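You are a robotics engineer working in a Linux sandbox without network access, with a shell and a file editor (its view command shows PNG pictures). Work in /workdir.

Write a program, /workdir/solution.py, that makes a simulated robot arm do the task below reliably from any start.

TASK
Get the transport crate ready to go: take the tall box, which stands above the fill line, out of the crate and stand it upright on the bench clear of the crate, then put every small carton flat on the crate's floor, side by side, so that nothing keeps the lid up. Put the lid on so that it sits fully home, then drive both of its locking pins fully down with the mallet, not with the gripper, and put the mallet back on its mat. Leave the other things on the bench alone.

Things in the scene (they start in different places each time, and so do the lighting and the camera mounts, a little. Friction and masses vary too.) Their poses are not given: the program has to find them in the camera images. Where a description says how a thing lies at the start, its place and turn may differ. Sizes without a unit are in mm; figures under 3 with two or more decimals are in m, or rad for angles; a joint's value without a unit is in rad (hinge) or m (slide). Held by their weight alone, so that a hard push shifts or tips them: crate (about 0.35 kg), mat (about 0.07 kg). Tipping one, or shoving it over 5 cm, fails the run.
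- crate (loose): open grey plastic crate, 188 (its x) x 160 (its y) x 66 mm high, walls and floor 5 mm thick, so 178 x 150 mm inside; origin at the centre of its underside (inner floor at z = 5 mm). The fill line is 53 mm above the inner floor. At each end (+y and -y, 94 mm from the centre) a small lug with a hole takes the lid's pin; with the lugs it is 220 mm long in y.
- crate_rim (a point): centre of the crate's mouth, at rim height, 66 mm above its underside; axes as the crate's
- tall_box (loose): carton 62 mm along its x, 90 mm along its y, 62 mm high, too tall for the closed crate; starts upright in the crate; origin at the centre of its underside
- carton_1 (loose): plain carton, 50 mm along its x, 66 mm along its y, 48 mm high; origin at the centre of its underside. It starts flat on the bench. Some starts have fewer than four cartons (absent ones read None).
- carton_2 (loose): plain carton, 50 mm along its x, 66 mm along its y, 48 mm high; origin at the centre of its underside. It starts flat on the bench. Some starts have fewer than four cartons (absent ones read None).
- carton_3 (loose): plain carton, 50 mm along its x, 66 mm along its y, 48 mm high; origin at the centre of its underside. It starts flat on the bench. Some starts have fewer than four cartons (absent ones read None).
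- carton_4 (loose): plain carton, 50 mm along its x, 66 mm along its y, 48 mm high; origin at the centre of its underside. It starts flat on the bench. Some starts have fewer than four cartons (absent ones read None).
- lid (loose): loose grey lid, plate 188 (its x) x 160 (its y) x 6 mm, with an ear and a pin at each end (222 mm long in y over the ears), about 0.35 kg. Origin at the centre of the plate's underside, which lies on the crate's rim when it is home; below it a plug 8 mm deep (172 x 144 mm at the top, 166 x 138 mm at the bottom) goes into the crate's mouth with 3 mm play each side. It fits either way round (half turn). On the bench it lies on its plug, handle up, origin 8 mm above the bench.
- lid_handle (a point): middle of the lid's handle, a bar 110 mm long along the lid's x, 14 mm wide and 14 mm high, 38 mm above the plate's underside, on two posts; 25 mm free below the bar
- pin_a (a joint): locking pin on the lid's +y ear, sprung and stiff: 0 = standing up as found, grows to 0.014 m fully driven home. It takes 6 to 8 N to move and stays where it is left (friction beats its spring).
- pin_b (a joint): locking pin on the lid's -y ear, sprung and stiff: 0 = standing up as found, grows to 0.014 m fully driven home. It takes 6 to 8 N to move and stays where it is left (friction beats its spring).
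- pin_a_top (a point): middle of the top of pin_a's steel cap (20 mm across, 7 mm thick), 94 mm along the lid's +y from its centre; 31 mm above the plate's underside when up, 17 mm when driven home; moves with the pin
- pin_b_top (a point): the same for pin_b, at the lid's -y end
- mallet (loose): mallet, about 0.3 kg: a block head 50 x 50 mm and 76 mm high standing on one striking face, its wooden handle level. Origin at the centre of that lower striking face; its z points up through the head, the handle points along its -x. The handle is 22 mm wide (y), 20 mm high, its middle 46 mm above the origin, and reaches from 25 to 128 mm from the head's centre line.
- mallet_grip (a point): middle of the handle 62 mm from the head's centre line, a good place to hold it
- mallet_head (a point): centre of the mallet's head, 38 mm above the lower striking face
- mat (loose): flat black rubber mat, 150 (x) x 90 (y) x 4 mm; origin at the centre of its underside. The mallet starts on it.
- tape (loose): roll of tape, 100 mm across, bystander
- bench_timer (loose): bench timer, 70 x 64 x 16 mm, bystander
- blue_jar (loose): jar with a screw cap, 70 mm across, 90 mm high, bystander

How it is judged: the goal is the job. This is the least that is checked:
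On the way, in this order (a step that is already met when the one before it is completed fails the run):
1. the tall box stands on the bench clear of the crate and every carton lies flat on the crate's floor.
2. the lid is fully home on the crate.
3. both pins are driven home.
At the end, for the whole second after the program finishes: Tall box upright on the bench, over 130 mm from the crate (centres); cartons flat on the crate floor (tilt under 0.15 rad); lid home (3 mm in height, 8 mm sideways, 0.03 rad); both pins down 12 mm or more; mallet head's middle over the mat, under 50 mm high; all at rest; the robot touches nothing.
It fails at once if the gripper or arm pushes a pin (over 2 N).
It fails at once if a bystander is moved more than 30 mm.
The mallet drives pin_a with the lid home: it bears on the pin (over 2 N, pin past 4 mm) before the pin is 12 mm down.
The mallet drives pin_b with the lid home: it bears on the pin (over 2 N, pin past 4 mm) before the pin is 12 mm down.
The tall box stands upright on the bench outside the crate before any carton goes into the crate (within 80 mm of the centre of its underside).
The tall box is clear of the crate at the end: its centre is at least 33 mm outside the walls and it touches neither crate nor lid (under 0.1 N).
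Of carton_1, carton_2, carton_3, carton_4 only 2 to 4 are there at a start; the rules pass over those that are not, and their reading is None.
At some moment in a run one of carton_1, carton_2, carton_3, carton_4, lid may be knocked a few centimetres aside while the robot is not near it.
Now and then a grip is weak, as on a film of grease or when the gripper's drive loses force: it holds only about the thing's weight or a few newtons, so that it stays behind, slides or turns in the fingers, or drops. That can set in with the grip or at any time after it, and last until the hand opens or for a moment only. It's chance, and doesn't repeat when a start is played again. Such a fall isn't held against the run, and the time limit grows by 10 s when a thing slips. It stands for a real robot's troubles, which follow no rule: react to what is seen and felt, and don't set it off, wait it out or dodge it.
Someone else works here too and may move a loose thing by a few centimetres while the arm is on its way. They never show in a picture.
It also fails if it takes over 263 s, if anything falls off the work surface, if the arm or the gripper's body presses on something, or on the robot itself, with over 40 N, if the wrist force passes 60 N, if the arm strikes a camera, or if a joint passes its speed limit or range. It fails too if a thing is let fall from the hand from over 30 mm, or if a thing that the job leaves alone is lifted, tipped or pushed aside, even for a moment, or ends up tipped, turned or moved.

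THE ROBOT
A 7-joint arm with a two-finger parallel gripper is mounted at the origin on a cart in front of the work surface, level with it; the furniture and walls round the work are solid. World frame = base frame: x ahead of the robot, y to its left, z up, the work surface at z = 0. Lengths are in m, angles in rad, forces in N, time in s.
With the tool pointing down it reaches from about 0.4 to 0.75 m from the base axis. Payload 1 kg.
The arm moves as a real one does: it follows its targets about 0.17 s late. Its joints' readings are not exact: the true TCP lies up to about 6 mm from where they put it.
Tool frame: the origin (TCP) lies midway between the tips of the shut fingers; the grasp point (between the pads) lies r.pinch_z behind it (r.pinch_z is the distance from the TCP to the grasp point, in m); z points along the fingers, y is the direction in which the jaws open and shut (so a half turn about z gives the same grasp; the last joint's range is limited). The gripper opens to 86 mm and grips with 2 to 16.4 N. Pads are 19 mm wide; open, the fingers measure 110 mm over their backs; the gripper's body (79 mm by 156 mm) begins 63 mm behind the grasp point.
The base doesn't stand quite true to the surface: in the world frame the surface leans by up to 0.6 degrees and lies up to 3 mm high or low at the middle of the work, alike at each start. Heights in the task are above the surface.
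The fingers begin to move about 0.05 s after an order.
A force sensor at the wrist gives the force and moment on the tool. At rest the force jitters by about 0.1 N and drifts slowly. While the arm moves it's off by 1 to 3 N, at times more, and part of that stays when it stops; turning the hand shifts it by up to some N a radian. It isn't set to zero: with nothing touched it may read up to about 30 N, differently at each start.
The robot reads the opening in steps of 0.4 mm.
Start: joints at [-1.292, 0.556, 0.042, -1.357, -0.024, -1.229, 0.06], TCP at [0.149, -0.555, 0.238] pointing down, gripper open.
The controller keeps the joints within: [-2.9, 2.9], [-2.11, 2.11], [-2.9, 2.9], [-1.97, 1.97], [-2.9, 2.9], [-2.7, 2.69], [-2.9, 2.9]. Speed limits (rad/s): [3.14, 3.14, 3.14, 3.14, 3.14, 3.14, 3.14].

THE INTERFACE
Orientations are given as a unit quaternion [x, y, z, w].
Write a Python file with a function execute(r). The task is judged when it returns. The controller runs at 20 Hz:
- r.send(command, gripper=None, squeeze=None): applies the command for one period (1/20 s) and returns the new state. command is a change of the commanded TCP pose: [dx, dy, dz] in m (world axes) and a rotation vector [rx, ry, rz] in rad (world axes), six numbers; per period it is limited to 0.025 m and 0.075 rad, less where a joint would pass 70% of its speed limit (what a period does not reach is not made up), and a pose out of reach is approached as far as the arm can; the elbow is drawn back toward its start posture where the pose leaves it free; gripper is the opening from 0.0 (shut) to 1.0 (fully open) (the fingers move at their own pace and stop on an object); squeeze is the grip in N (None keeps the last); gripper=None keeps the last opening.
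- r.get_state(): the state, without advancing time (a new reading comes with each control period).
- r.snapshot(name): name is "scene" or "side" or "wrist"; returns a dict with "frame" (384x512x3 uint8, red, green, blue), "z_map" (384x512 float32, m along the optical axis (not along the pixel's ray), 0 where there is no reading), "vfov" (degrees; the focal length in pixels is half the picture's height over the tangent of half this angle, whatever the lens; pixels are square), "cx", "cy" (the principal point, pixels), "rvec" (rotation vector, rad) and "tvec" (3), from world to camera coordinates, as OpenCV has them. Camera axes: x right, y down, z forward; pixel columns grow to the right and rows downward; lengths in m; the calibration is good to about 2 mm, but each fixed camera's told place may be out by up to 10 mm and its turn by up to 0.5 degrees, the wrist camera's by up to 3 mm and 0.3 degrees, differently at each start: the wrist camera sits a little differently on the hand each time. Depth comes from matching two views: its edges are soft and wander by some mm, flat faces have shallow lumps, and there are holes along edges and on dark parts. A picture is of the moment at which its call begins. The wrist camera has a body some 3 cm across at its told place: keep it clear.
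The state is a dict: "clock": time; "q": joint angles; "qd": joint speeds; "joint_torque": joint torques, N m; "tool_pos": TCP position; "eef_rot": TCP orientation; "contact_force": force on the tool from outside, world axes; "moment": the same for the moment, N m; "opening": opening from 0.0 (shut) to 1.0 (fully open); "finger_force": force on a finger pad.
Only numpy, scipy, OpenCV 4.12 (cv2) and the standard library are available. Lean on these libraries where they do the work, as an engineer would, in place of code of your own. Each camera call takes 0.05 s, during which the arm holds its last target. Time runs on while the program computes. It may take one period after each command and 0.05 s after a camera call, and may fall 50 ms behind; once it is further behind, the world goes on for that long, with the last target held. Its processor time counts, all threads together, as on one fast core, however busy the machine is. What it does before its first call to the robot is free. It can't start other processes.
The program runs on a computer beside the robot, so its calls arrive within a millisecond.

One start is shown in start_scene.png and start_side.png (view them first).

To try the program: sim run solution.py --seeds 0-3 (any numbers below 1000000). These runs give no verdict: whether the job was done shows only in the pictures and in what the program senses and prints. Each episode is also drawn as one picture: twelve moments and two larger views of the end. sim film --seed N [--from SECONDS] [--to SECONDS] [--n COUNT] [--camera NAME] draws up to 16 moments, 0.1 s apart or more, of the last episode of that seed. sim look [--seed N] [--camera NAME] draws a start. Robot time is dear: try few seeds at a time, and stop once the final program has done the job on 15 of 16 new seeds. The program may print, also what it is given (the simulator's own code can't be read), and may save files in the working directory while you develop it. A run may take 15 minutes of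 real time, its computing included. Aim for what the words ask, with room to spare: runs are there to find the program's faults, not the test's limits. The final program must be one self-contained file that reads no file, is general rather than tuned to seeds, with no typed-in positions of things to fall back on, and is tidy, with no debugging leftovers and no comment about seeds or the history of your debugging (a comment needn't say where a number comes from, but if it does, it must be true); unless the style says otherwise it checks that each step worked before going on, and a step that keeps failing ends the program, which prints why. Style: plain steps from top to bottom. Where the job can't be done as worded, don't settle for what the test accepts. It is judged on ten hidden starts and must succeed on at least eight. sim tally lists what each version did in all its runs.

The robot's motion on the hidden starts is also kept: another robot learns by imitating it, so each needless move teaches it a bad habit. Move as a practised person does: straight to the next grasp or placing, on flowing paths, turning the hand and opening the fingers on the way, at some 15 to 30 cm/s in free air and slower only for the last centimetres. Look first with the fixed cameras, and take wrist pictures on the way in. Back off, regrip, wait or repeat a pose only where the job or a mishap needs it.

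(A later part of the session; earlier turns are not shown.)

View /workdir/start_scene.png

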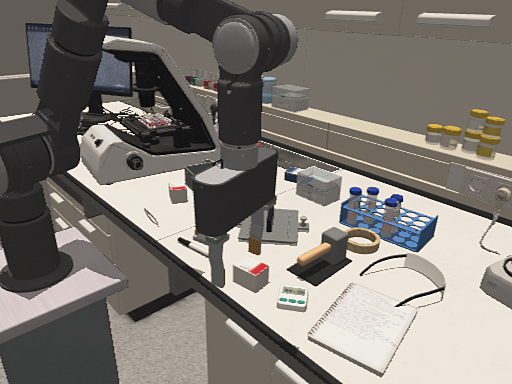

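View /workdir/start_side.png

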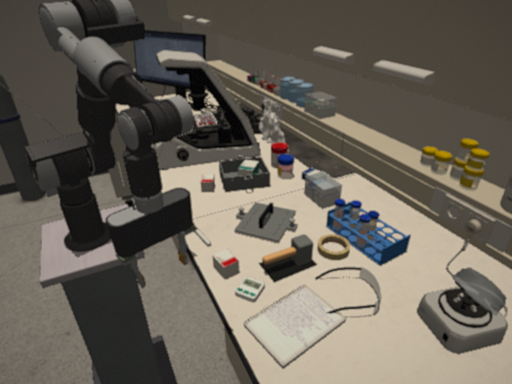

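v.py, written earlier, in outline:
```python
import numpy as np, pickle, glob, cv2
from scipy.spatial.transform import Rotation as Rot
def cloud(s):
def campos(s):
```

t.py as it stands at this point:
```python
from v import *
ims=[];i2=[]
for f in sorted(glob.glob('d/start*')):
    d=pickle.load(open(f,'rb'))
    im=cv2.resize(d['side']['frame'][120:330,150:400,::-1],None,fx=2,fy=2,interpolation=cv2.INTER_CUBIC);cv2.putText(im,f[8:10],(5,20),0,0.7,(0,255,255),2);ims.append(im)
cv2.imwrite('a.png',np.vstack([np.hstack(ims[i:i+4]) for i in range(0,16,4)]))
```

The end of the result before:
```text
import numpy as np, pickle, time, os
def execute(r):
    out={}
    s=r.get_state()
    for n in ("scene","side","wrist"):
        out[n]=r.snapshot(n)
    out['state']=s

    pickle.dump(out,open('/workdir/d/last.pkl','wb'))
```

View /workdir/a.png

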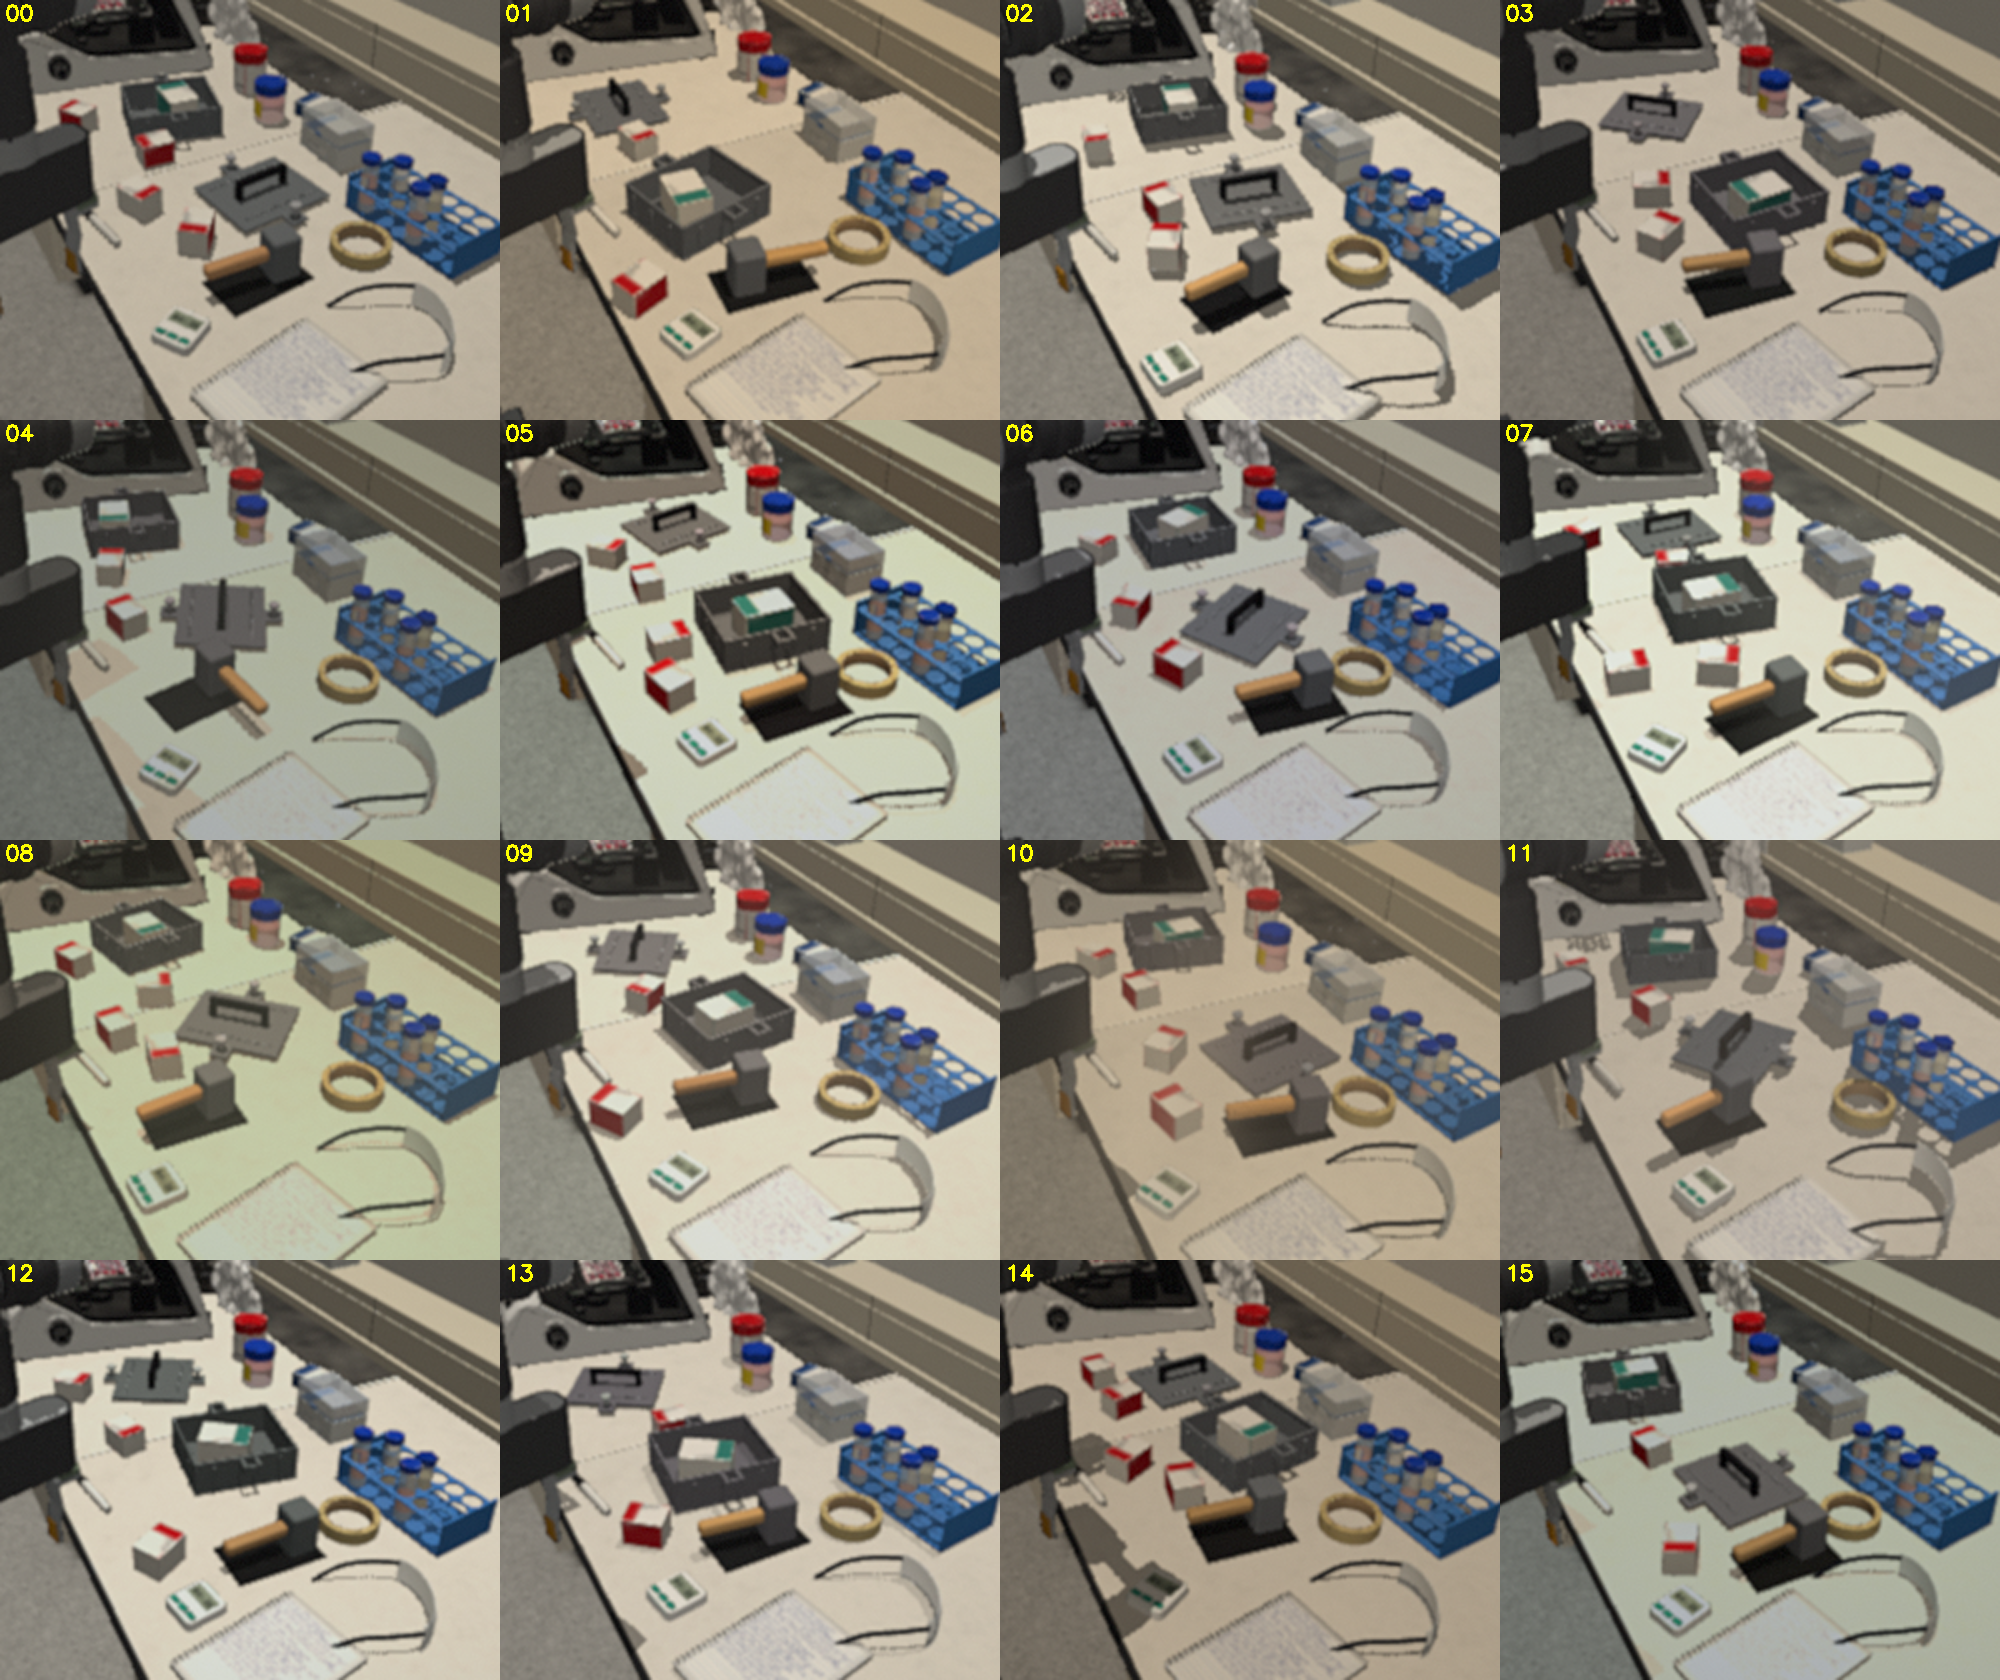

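```bash
cd /workdir; cat > t.py <<'E'
from v import *
np.set_printoptions(linewidth=200,precision=2,suppress=True)
A=[]
for f in sorted(glob.glob('d/start*')):
    d=pickle.load(open(f,'rb'));s=d['state'];Rt=Rot.from_quat(s['eef_rot']).as_matrix()
    P,m=cloud(d['wrist']);z=d['wrist']['z_map']
    k=np.ones((3,3),np.uint8)
    m&=(cv2.dilate(z,k)-cv2.erode(z,k))<0.006
    Q=((P-s['tool_pos'])@Rt)[m]*1000
    Q=Q[(Q[:,2]<10)&(abs(Q[:,1])<70)]
    sh=Q[(Q[:,2]<-45)&(Q[:,2]>-65)&(Q[:,0]>3)&(abs(Q[:,1])>35)]
    x=np.median(sh[:,0]);sh=sh[abs(sh[:,0]-x)<1]
    y=[np.mean(np.percentile(sh[sh[:,1]*g>0,1],[5,95])) for g in(1,-1)]
    fr=Q[(abs(Q[:,0]-x)<2.5)&(Q[:,2]>-30)&(abs(Q[:,1])>35)]
    tip=Q[(Q[:,2]>-30)&(abs(Q[:,1])>35)]
    y2=[np.mean(tip[tip[:,1]*g>0,1]) for g in(1,-1)]
    body=Q[(Q[:,2]<-75)&(abs(Q[:,1])<30)]
    A.append([x,np.mean(y),y[0]-y[1],np.mean(y2),np.percentile(tip[:,2],99),np.median(body[:,0]),np.median(body[:,2])]);print(np.array(A[-1]))
print(np.mean(A,0),np.std(A,0))
im=np.zeros((500,1400,3),np.uint8)
for q in Q:
    cv2.circle(im,(int(350+q[1]*5),int(450+q[2]*4)),0,(255,255,255));cv2.circle(im,(int(1000+q[0]*5),int(450+q[2]*4)),0,(255,255,255))
for y in(43,55,-43,-55):cv2.line(im,(350+5*y,0),(350+5*y,500),(0,0,255))
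cv2.line(im,(0,450),(1400,450),(0,0,255));cv2.line(im,(1000,0),(1000,500),(0,0,255))
cv2.imwrite('a.png',im)
E
python3 t.py
cat > cap3.py <<'E'
import numpy as np
from scipy.spatial.transform import Rotation as Rot
def execute(r):
    np.set_printoptions(precision=3,suppress=True,linewidth=200)
    for i in range(12):
        s=r.send(np.zeros(6));print(np.array(s['tool_pos'])*1000,Rot.from_quat(s['eef_rot']).apply([0,0,1]))
    C={'p':np.array(s['tool_pos']),'R':Rot.from_quat(s['eef_rot'])}
    def go(p,yaw,T):
        p=np.array(p);R1=Rot.from_euler('z',yaw)*Rot.from_euler('x',np.pi)
        p0=C['p'];R0=C['R'];w=(R1*R0.inv()).as_rotvec();n=int(T*20)
        for i in range(1,n+11):
            u=min(1,i/n);u=u*u*(3-2*u)
            pn=p0+(p-p0)*u;Rn=Rot.from_rotvec(w*u)*R0
            s=r.send(np.r_[pn-C['p'],(Rn*C['R'].inv()).as_rotvec()]);C['p']=pn;C['R']=Rn
            if i%3==0 and p[1]>-0.2:print((s['tool_pos']-pn)*1000,(Rot.from_quat(s['eef_rot'])*Rn.inv()).as_rotvec(),np.array(s['q']))
        print('--',p)
    go([0.42,-0.3,0.14],-0.5,2)
    go([0.42,0.05,0.12],0,2)
    go([0.42,0.05,0.03],0,1)
    go([0.39,0.05,0.03],0,1)
    go([0.39,0.05,0.12],0,0.7)
    go([0.55,0.05,0.12],0,1)
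E
sim run cap3.py --seeds 3
```

View /workdir/a.png

```text
[  7.6    2.02 101.79   1.91  -5.68  20.09 -97.48]
[  8.24  -0.96 101.49  -0.96  -5.88  20.83 -97.8 ]
[  7.48   1.43 101.48   1.36  -5.83  19.76 -96.94]
[  9.41   1.26 101.71   1.13  -6.8   22.09 -98.73]
[ 10.26   1.02 100.46   0.91  -3.97  22.91 -98.1 ]
[ 11.11   1.63 100.94   1.68  -4.71  24.08 -98.83]
[  9.37   1.89 101.18   1.82  -8.43  22.08 -99.24]
[  9.35   0.11 101.41   0.12  -6.17  22.06 -98.39]
[  8.76  -0.1  101.59  -0.1   -6.8   21.27 -98.13]
[  8.82   2.25 102.35   2.2   -5.95  21.3  -98.03]
[  8.15  -0.92 100.99  -0.83  -4.39  20.36 -97.02]
[  7.48   1.7  101.16   1.74  -5.12  19.73 -96.75]
[ 10.03   0.98 102.03   0.88  -7.24  22.76 -99.38]
[  9.45   2.24 100.91   2.38  -8.03  21.92 -98.89]
[  8.12   1.73 101.83   1.73  -6.31  20.54 -97.64]
[  9.59  -1.56 102.13  -1.68  -7.14  22.57 -99.11]
[  8.95   0.92 101.46   0.89  -6.15  21.52 -98.15] [1.02 1.19 0.49 1.19 1.2  1.21 0.81]
seed 3: ran (12.6 s)
  peaks (forces smoothed over 0.04 s; joint_speed as a share of its limit): {'wrist_N': 1.1, 'joint_speed': 0.29}
  printed:
    [ 148.87  -551.64   235.462] [-0.     0.009 -1.   ]
    [ 149.06  -551.607  235.447] [-0.     0.009 -1.   ]
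    [ 149.212 -551.589  235.474] [ 0.     0.009 -1.   ]
    [ 149.021 -551.618  235.473] [-0.     0.009 -1.   ]
    [ 148.881 -551.652  235.478] [-0.     0.009 -1.   ]
    [ 149.01  -551.624  235.497] [-0.     0.009 -1.   ]
    [ 149.174 -551.601  235.493] [-0.     0.009 -1.   ]
    [ 149.086 -551.587  235.46 ] [-0.     0.009 -1.   ]
    [ 148.941 -551.651  235.502] [-0.     0.009 -1.   ]
    [ 148.946 -551.628  235.481] [-0.     0.009 -1.   ]
    [ 149.099 -551.61   235.47 ] [-0.     0.009 -1.   ]
    [ 149.11  -551.602  235.476] [-0.     0.009 -1.   ]
    -- [ 0.42 -0.3   0.14]
    [-0.57  -9.026  3.222] [-0.006 -0.006 -0.008] [-0.659  0.526  0.117 -1.718 -0.078 -0.895 -0.01 ]
    [  2.565 -20.516   3.747] [-0.009 -0.01  -0.022] [-0.644  0.525  0.109 -1.72  -0.073 -0.887 -0.013]
    [  0.28  -27.107   1.858] [-0.004 -0.004 -0.033] [-0.614  0.515  0.102 -1.751 -0.067 -0.874 -0.013]
    [  0.633 -33.835   4.007] [-0.005 -0.006 -0.041] [-0.57   0.492  0.098 -1.791 -0.063 -0.853 -0.01 ]
    [  0.988 -39.153   4.84 ] [-0.005 -0.008 -0.048] [-0.514  0.47   0.093 -1.838 -0.06  -0.828  0.   ]
    [  1.264 -42.557   5.301] [-0.005 -0.008 -0.053] [-0.441  0.448  0.085 -1.884 -0.054 -0.803  0.014]
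    [  1.414 -44.144   5.602] [-0.004 -0.009 -0.055] [-0.345  0.432  0.06  -1.922 -0.039 -0.779  0.024]
    [  1.53  -43.701   5.666] [-0.003 -0.009 -0.057] [-0.219  0.428  0.006 -1.943 -0.006 -0.761  0.024]
    [  2.326 -41.291   7.744] [-0.003 -0.015 -0.054] [-0.081  0.428 -0.059 -1.953  0.034 -0.748  0.02 ]
    [  2.794 -36.975   8.919] [-0.002 -0.018 -0.045] [ 0.041  0.432 -0.108 -1.956  0.065 -0.739  0.019]
    [  2.586 -30.836   8.636] [-0.    -0.018 -0.036] [ 0.137  0.438 -0.133 -1.957  0.082 -0.733  0.033]
    [  2.282 -22.93    8.205] [ 0.    -0.018 -0.025] [ 0.204  0.443 -0.138 -1.957  0.087 -0.729  0.054]
    [  1.456 -14.872   7.357] [ 0.    -0.018 -0.017] [ 0.245  0.446 -0.138 -1.957  0.087 -0.727  0.074]
    [ 0.249 -7.871  5.028] [-0.001 -0.013 -0.009] [ 0.263  0.451 -0.137 -1.957  0.085 -0.726  0.086]
    [-0.074 -5.266  3.728] [-0.002 -0.01  -0.005] [ 0.267  0.454 -0.134 -1.957  0.083 -0.726  0.09 ]
    [-0.115 -4.606  3.293] [-0.002 -0.009 -0.003] [ 0.267  0.455 -0.132 -1.957  0.082 -0.726  0.09 ]
    -- [0.42 0.05 0.12]
    [ 0.217 -3.828  8.078] [-0.003 -0.01  -0.001] [ 0.269  0.457 -0.132 -1.957  0.082 -0.724  0.091]
    [ 0.771 -0.993 15.752] [-0.    -0.01   0.006] [ 0.282  0.473 -0.143 -1.957  0.097 -0.708  0.075]
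    [-0.029 -2.599 20.972] [-0.001 -0.008  0.002] [ 0.304  0.509 -0.179 -1.959  0.135 -0.677  0.04 ]
    [-0.177 -2.394 22.712] [-0.001 -0.007  0.002] [ 0.328  0.557 -0.214 -1.96   0.187 -0.636 -0.008]
    [-0.282 -2.123 20.728] [-0.001 -0.006  0.003] [ 0.346  0.608 -0.243 -1.961  0.245 -0.595 -0.06 ]
    [-0.441 -2.137 14.902] [-0.001 -0.005  0.003] [ 0.357  0.652 -0.261 -1.961  0.295 -0.559 -0.106]
    [-0.67  -2.914  6.524] [-0.002 -0.006  0.001] [ 0.361  0.679 -0.27  -1.962  0.327 -0.537 -0.135]
    [-0.196 -3.466  3.681] [-0.002 -0.008  0.   ] [ 0.361  0.686 -0.273 -1.962  0.339 -0.529 -0.146]
    [ 0.024 -3.627  3.389] [-0.002 -0.009 -0.   ] [ 0.362  0.687 -0.274 -1.962  0.341 -0.527 -0.148]
    [-0.069 -3.71   3.237] [-0.002 -0.009 -0.001] [ 0.362  0.688 -0.274 -1.962  0.342 -0.527 -0.149]
    -- [0.42 0.05 0.03]
    [ 1.591 -3.896  3.155] [-0.002 -0.009 -0.001] [ 0.363  0.688 -0.276 -1.962  0.345 -0.527 -0.151]
    [ 4.689 -3.934  3.112] [-0.002 -0.011 -0.001] [ 0.374  0.692 -0.293 -1.963  0.367 -0.527 -0.172]
    [ 6.409 -3.884  2.994] [-0.002 -0.011 -0.001] [ 0.4    0.701 -0.329 -1.963  0.415 -0.532 -0.215]
    [ 7.055 -3.725  2.917] [-0.002 -0.01  -0.   ] [ 0.436  0.715 -0.379 -1.964  0.483 -0.541 -0.276]
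    [ 6.371 -3.575  2.807] [-0.002 -0.01  -0.   ] [ 0.474  0.733 -0.435 -1.964  0.558 -0.554 -0.343]
    [ 4.53  -3.404  2.725] [-0.003 -0.009  0.   ] [ 0.509  0.751 -0.487 -1.965  0.626 -0.569 -0.405]
    [ 1.635 -3.255  2.657] [-0.003 -0.009  0.   ] [ 0.532  0.764 -0.522 -1.965  0.672 -0.58  -0.446]
    [ 0.367 -3.548  2.866] [-0.003 -0.009 -0.   ] [ 0.54   0.769 -0.535 -1.965  0.689 -0.585 -0.461]
    [ 0.058 -3.743  3.033] [-0.002 -0.009 -0.001] [ 0.541  0.77  -0.538 -1.965  0.692 -0.587 -0.464]
    [-0.106 -3.839  3.038] [-0.002 -0.009 -0.001] [ 0.541  0.77  -0.539 -1.965  0.693 -0.587 -0.465]
    -- [0.39 0.05 0.03]
    [-0.978 -3.932 -7.117] [-0.002 -0.007 -0.001] [ 0.543  0.77  -0.542 -1.965  0.693 -0.591 -0.465]
    [ -6.539  -5.091 -23.576] [-0.005  0.006 -0.005] [ 0.559  0.759 -0.563 -1.964  0.676 -0.621 -0.447]
    [ -3.887  -4.478 -27.773] [-0.004 -0.    -0.003] [ 0.591  0.722 -0.606 -1.945  0.641 -0.674 -0.413]
    [ -3.515  -4.112 -22.56 ] [-0.003 -0.002 -0.002] [ 0.627  0.683 -0.653 -1.923  0.602 -0.737 -0.375]
    [-3.142 -4.001 -7.474] [-0.002 -0.004 -0.002] [ 0.653  0.654 -0.685 -1.904  0.573 -0.784 -0.347]
    [-1.924 -3.841  0.112] [-0.002 -0.006 -0.002] [ 0.661  0.644 -0.696 -1.895  0.561 -0.802 -0.337]
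    [-1.331 -3.966  1.835] [-0.003 -0.006 -0.002] [ 0.662  0.642 -0.698 -1.892  0.558 -0.806 -0.334]
    [-0.819 -3.994  2.48 ] [-0.002 -0.007 -0.001] [ 0.662  0.641 -0.699 -1.89   0.558 -0.806 -0.333]
    -- [0.39 0.05 0.12]
    [-9.539 -3.536  3.138] [-0.002 -0.008 -0.   ] [ 0.662  0.641 -0.699 -1.887  0.557 -0.809 -0.333]
    [-22.044  -4.262   7.049] [-0.001 -0.017 -0.002] [ 0.65   0.647 -0.698 -1.857  0.554 -0.822 -0.33 ]
    [-32.344  -3.77    6.402] [-0.002 -0.015 -0.001] [ 0.616  0.678 -0.68  -1.794  0.549 -0.851 -0.322]
    [-36.003  -4.178   6.253] [-0.003 -0.015 -0.002] [ 0.567  0.715 -0.65  -1.706  0.531 -0.889 -0.301]
    [-33.047  -4.28    5.982] [-0.004 -0.014 -0.001] [ 0.513  0.75  -0.608 -1.611  0.502 -0.927 -0.268]
    [-23.304  -4.643   5.61 ] [-0.005 -0.014 -0.001] [ 0.464  0.779 -0.564 -1.524  0.469 -0.961 -0.234]
    [-7.94  -5.162  5.145] [-0.005 -0.014 -0.002] [ 0.428  0.796 -0.526 -1.468  0.439 -0.982 -0.205]
    [-2.228 -4.538  3.42 ] [-0.005 -0.009 -0.001] [ 0.408  0.797 -0.494 -1.453  0.413 -0.987 -0.184]
    [-2.054 -3.745 -0.095] [-0.005 -0.001 -0.   ] [ 0.395  0.795 -0.467 -1.454  0.39  -0.985 -0.168]
    [ 1.685 -3.538  3.073] [-0.004 -0.01   0.001] [ 0.383  0.782 -0.444 -1.454  0.368 -0.978 -0.152]
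    -- [0.55 0.05 0.12]
seed 3 drawn, picture: /workdir/pics/film_23_3.png
1 run
```

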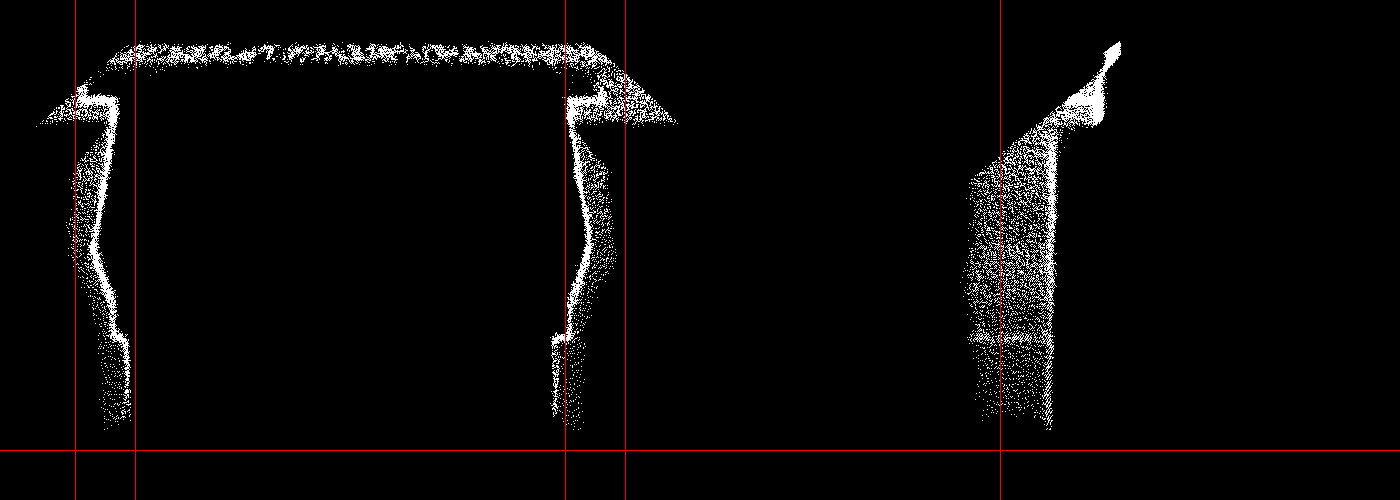

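```bash
cd /workdir; cat > t.py <<'E'
from v import *
np.set_printoptions(linewidth=250)
k=np.ones((3,3),np.uint8)
def pts(s):
    P,m=cloud(s);z=s['z_map']
    m&=(cv2.dilate(z,k)-cv2.erode(z,k))<(0.04 if z[z>0].mean()>0.9 else 0.012)
    return P[m]
Ps=[]
for f in sorted(glob.glob('d/start*'))[:1]:
    d=pickle.load(open(f,'rb'));Ps+=[pts(d['scene']),pts(d['side'])]
W=[]
for f in sorted(glob.glob('d/sv*')):
    shots,log=pickle.load(open(f,'rb'));W+=[pts(s) for s in shots if s['name']=='wrist']
for P in(np.vstack(Ps),np.vstack(W)):
  P=P[P[:,2]<0.49]
  zs=np.arange(0.02,0.48,0.03)
  print('     ',(zs*1000).astype(int))
  for x in np.arange(0.85,0.28,-0.03):
    q=P[(abs(P[:,0]-x)<0.015)&(P[:,1]>0.28)]
    o=[]
    for z in zs:
        y=q[abs(q[:,2]-z-0.01)<0.015,1];o.append(int(np.sort(y)[3]*1000) if len(y)>5 else 0)
    print('%.2f'%x,np.array(o))
E
python3 t.py; sim look --seed 11 --camera scene
```

```text
      [ 20  50  80 110 140 170 200 230 260 290 320 350 380 410 440 470]
0.85 [0 0 0 0 0 0 0 0 0 0 0 0 0 0 0 0]
0.82 [0 0 0 0 0 0 0 0 0 0 0 0 0 0 0 0]
0.79 [ 298    0    0    0    0    0    0    0 1000 1006    0    0 1043 1038 1038 1010]
0.76 [ 288  291  288  306    0    0  990  989  997 1002    0    0 1069 1064 1063 1075]
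0.73 [ 289  285  290  287  289  295  998 1001 1025 1055 1059    0 1110 1108 1108 1608]
0.70 [ 294  286  301  332  310  299  289  296  306 1092    0    0    0 1161 1190 1622]
0.67 [ 297  291  296  333  325  321  322  304  305  313    0    0 1240 1230 1240    0]
0.64 [ 298  296  304  327  316  315 1191  356  327  315  314  319 1274 1262 1299    0]
0.61 [ 302  312  317  333  324  317 1251 1272    0  342  317  317  321 1319 1314    0]
0.58 [ 301  312  315  419  355  337 1286 1301  414  409  405  329  326  326  329 1420]
0.55 [ 282  314  316    0  360  337    0    0  411  402  408  406  347  330  330 1414]
0.52 [ 304  317  319  349  347  335    0    0    0    0 1434 1443 1448  341  333  340]
0.49 [ 319  316  316  327  340  338 1598    0 1567 1479 1477 1503 1489  358  333  343]
0.46 [ 321  316  314  323  339 1602 1606 1599 1583 1590 1590 1593 1590  411  352  349]
0.43 [ 304  306  282  297  337  504 1607 1597 1591 1590 1590 1596 1595 1591  353  349]
0.40 [ 282  326  281  311  342  419 1595 1620 1596 1596 1587 1594 1595 1603 1592  361]
0.37 [ 281  340  340  346  347  379 1597 1617 1604 1602 1599 1604    0    0    0    0]
0.34 [ 293  346  348  347  350 1589 1596 1619 1611    0    0    0    0    0    0    0]
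0.31 [ 285  349  351  355 1590    0    0    0    0    0    0    0    0    0    0    0]
      [ 20  50  80 110 140 170 200 230 260 290 320 350 380 410 440 470]
0.85 [0 0 0 0 0 0 0 0 0 0 0 0 0 0 0 0]
0.82 [0 0 0 0 0 0 0 0 0 0 0 0 0 0 0 0]
0.79 [0 0 0 0 0 0 0 0 0 0 0 0 0 0 0 0]
0.76 [0 0 0 0 0 0 0 0 0 0 0 0 0 0 0 0]
0.73 [0 0 0 0 0 0 0 0 0 0 0 0 0 0 0 0]
0.70 [294   0   0   0   0   0   0   0   0   0   0   0   0   0   0   0]
0.67 [297 300 307   0   0   0   0   0   0   0   0   0   0   0   0   0]
0.64 [300 302 308   0   0   0   0   0   0   0   0   0   0   0   0   0]
0.61 [306 308 313   0   0   0   0   0   0   0   0   0   0   0   0   0]
0.58 [311 313 317   0   0   0   0   0   0   0   0   0   0   0   0   0]
0.55 [316 318 320   0   0   0   0   0   0   0   0   0   0   0   0   0]
0.52 [320 323 325 347   0   0   0   0   0   0   0   0   0   0   0   0]
0.49 [327 328 330 337   0   0   0   0   0   0   0   0   0   0   0   0]
0.46 [332 305 287 330   0   0   0   0   0   0   0   0   0   0   0   0]
0.43 [337 287 286 311   0   0   0   0   0   0   0   0   0   0   0   0]
0.40 [  0 347 315 347   0   0   0   0   0   0   0   0   0   0   0   0]
0.37 [348 348 350 352   0   0   0   0   0   0   0   0   0   0   0   0]
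0.34 [351 352 354   0   0   0   0   0   0   0   0   0   0   0   0   0]
0.31 [357 359   0   0   0   0   0   0   0   0   0   0   0   0   0   0]
picture: /workdir/pics/look_1.png
```

```bash
cd /workdir; cat > per.py <<'E'
import numpy as np, cv2
from scipy import ndimage, optimize
from scipy.spatial.transform import Rotation as Rot
cv2.setNumThreads(1)
CELL=0.002
CORNER=np.array([0.2,-0.65]); GRID=(376,600)
def turn(a):
    return np.array([[np.cos(a),-np.sin(a)],[np.sin(a),np.cos(a)]])
def place(pose,pts): return np.asarray(pts)@turn(pose[2]).T+pose[:2]
def patch(sx,sy,step,cx=0.,cy=0.):
    x=np.linspace(-sx/2,sx/2,int(round(sx/step))+1)+cx;y=np.linspace(-sy/2,sy/2,int(round(sy/step))+1)+cy
    return np.stack(np.meshgrid(x,y),-1).reshape(-1,2)
def outline(sx,sy,*insets,step=0.004,cx=0.):
    out=[]
    for d in insets:
        a,b=sx-2*d,sy-2*d
        out+=[patch(a,0,step,cx,b/2),patch(a,0,step,cx,-b/2),patch(0,b,step,cx+a/2),patch(0,b,step,cx-a/2)]
    return np.vstack(out)
def cloud(shot,slack):
    z=shot['z_map'];h,w=z.shape;f=h/2/np.tan(np.radians(shot['vfov'])/2)
    k=np.ones((3,3),np.uint8)
    far=np.where(z>0,z,9).astype(np.float32)
    ok=(z>0)&(cv2.dilate(z,k)-cv2.erode(far,k)<slack*z)
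    v,u=np.nonzero(ok);d=z[v,u]
    P=np.stack([(u-shot['cx'])/f*d,(v-shot['cy'])/f*d,d],1).astype(np.float32)
    R=Rot.from_rotvec(shot['rvec']).as_matrix().astype(np.float32)
    return (P-np.float32(shot['tvec']))@R, shot['frame'][v,u]
def bench_plane(P,plane,bands):
    P=P[::7];P=P[(P[:,0]>0.29)&(P[:,0]<0.8)&(P[:,1]>-0.48)&(P[:,1]<0.3)]
    A=np.c_[P[:,:2],np.ones(len(P))]
    for b in bands:
        m=abs(P[:,2]-A@plane)<b
        plane=np.linalg.lstsq(A[m],P[m,2],rcond=None)[0]
    return plane
def raster(P,h):
    ij=np.rint((P[:,:2]-CORNER)/CELL).astype(int)
    m=(ij>=0).all(1)&(ij<GRID).all(1)
    H=np.full(GRID[0]*GRID[1],-1,np.float32)
    np.maximum.at(H,ij[m,0]*GRID[1]+ij[m,1],h[m].astype(np.float32))
    H[H==-1]=np.nan
    return H.reshape(GRID)
def show(H,lo=-0.01,hi=0.1):
    im=cv2.applyColorMap(np.clip((np.nan_to_num(H)-lo)/(hi-lo)*255,0,255).astype(np.uint8),cv2.COLORMAP_TURBO);im[np.isnan(H)]=0
    return im
E
cat > t.py <<'E'
from per import *
import pickle,glob
ims=[]
for f in sorted(glob.glob('d/start*'))[:12]:
    d=pickle.load(open(f,'rb'));Ps=[];hs=[];gs=[]
    for n in('scene','side'):
        P,C=cloud(d[n],0.035);pl=bench_plane(P,np.zeros(3),(0.025,0.012,0.006,0.004))
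        h=P[:,2]-P[:,:2]@pl[:2]-pl[2];m=(h>-0.02)&(h<0.48)
        g=C.max(1).astype(np.float32);g/=np.percentile(g[(abs(h)<0.004)&(P[:,0]<0.8)&(abs(P[:,1])<0.4)],60)
        Ps.append(P[m]);hs.append(h[m]);gs.append(g[m])
    H=raster(np.vstack(Ps),np.concatenate(hs));G=raster(np.vstack(Ps),np.concatenate(gs))
    def fill(H):
        d,i=ndimage.distance_transform_edt(np.isnan(H),return_indices=True);H=H[i[0],i[1]];H[d>3]=np.nan;return H
    ims.append(np.hstack([show(fill(H))[:320,50:520][::-1,::-1],show(fill(G),0,1.2)[:320,50:520][::-1,::-1]]))
cv2.imwrite('a.png',np.vstack([np.hstack(ims[i:i+2]) for i in range(0,12,2)]))
E
python3 t.py
```

View /workdir/a.png

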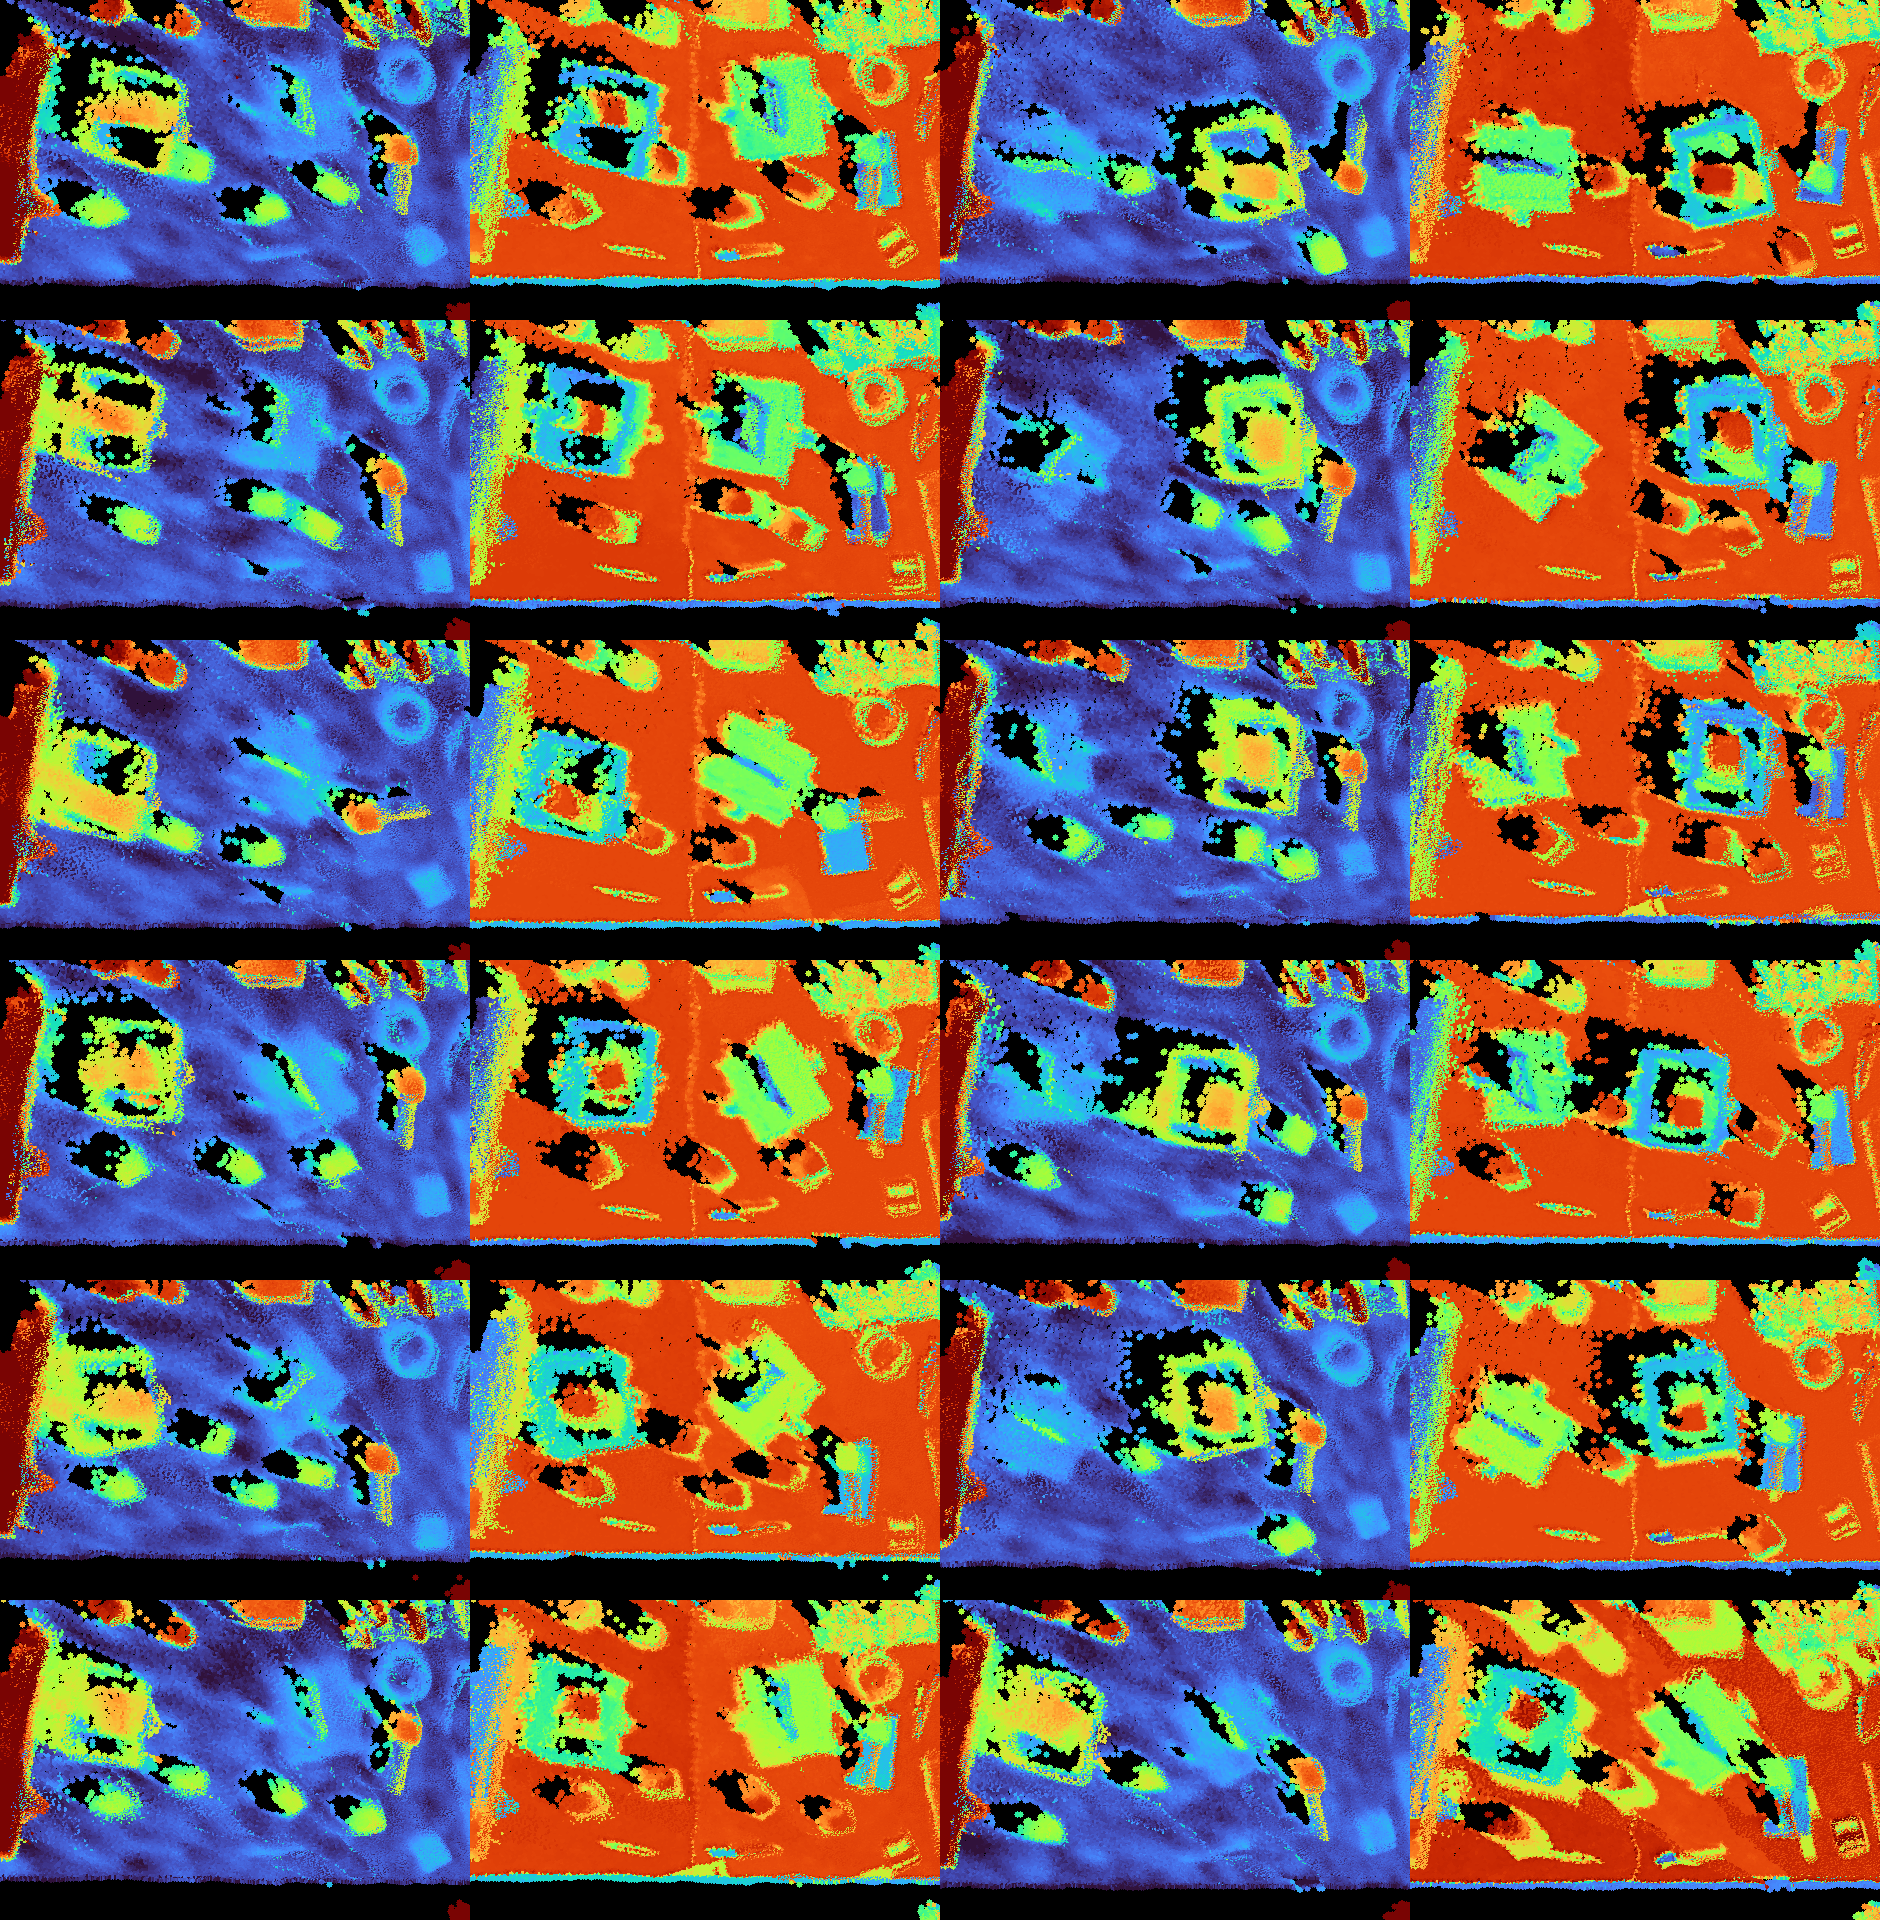

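```bash
cd /workdir; cat > t.py <<'E'
from per import *
import pickle,glob
im=np.zeros((900,1800,3),np.uint8)
for f in sorted(glob.glob('d/start*'))[:3]:
  d=pickle.load(open(f,'rb'));s=d['state'];Rt=Rot.from_quat(s['eef_rot']).as_matrix()
  for n in('scene',):
    P,C=cloud(d[n],0.02);Q=(P-s['tool_pos'])@Rt*1000
    m=(abs(Q[:,0])<250)&(abs(Q[:,1])<220)&(Q[:,2]<20)&(Q[:,2]>-430)
    for q,c in zip(Q[m],C[m]):
        c=tuple(int(min(255,x*2)) for x in c[::-1])
        cv2.circle(im,(int(450+q[1]*2),int(880+q[2]*2)),1,c);cv2.circle(im,(int(1350+q[0]*2),int(880+q[2]*2)),1,c)
for k in range(-4,5):
    for o in(450,1350):cv2.line(im,(o+k*100,0),(o+k*100,900),(0,0,255) if k==0 else (0,70,0))
for k in range(9):cv2.line(im,(0,880-k*100),(1800,880-k*100),(0,70,0))
cv2.imwrite('a.png',im)
E
python3 t.py; sim film --seed 3 --from 4 --to 6 --n 2 --camera side
```

View /workdir/a.png

View /workdir/pics/look_1.png

```text
picture: /workdir/pics/part_0_3.png
/workdir/t.py:10: RuntimeWarning: overflow encountered in scalar multiply
  c=tuple(int(min(255,x*2)) for x in c[::-1])
```

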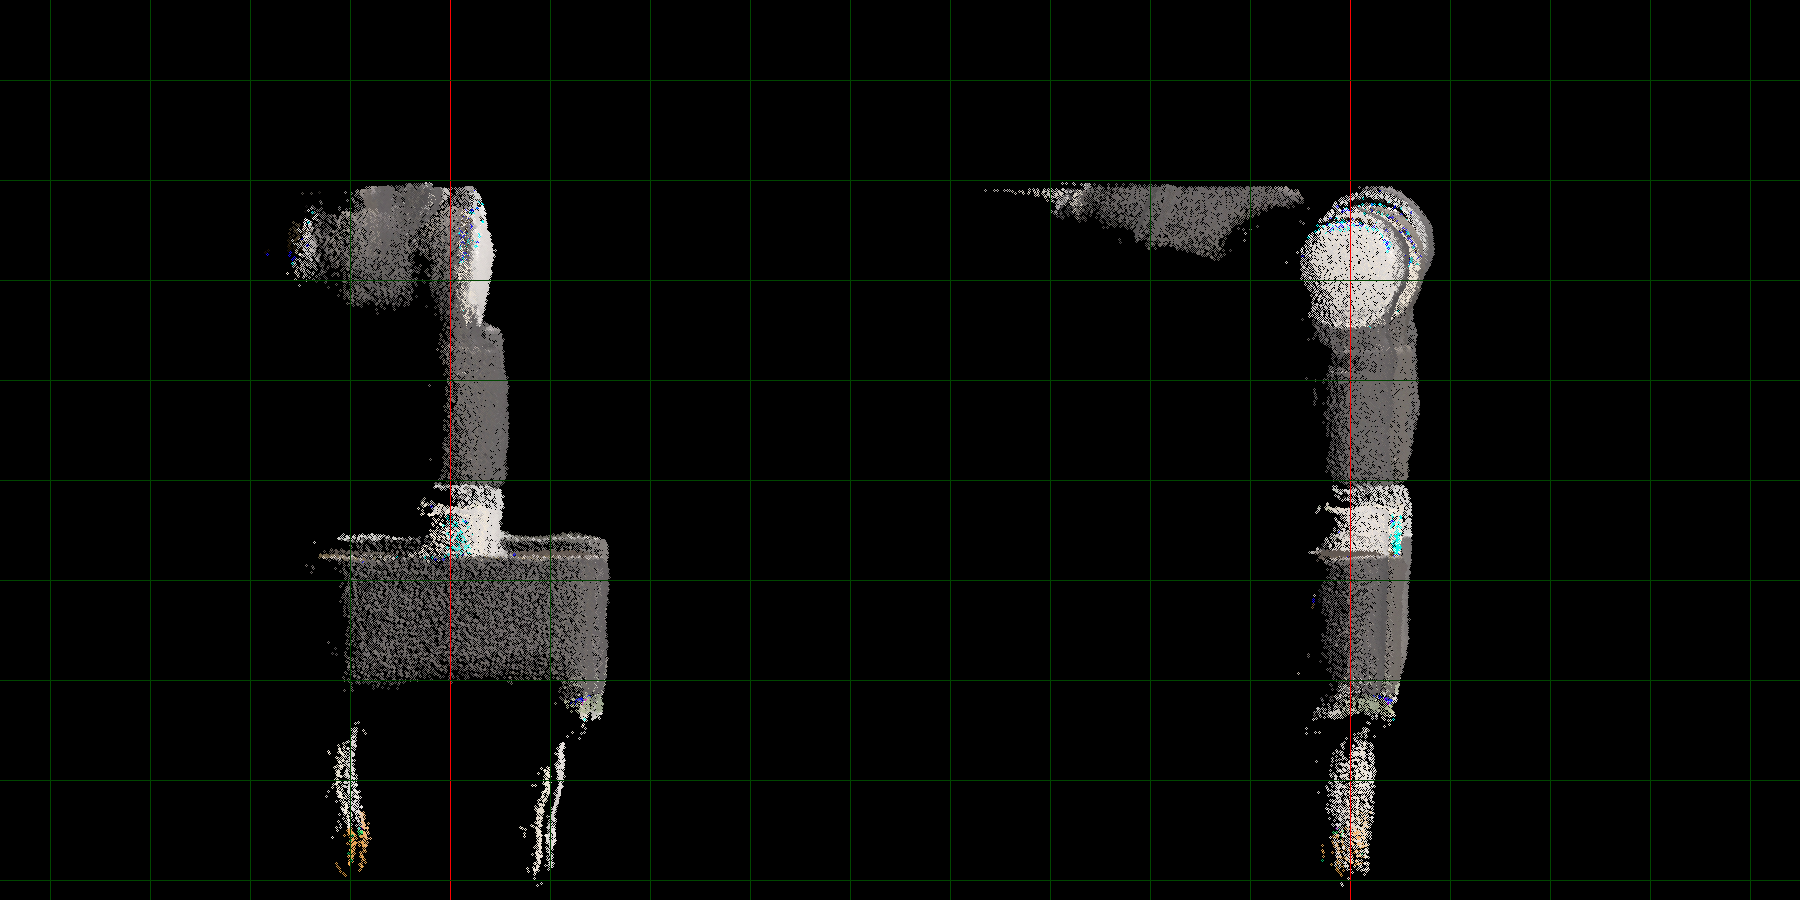

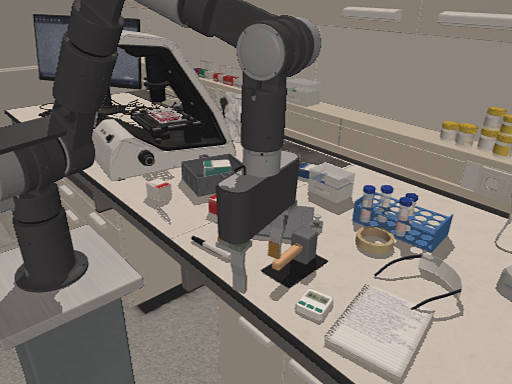

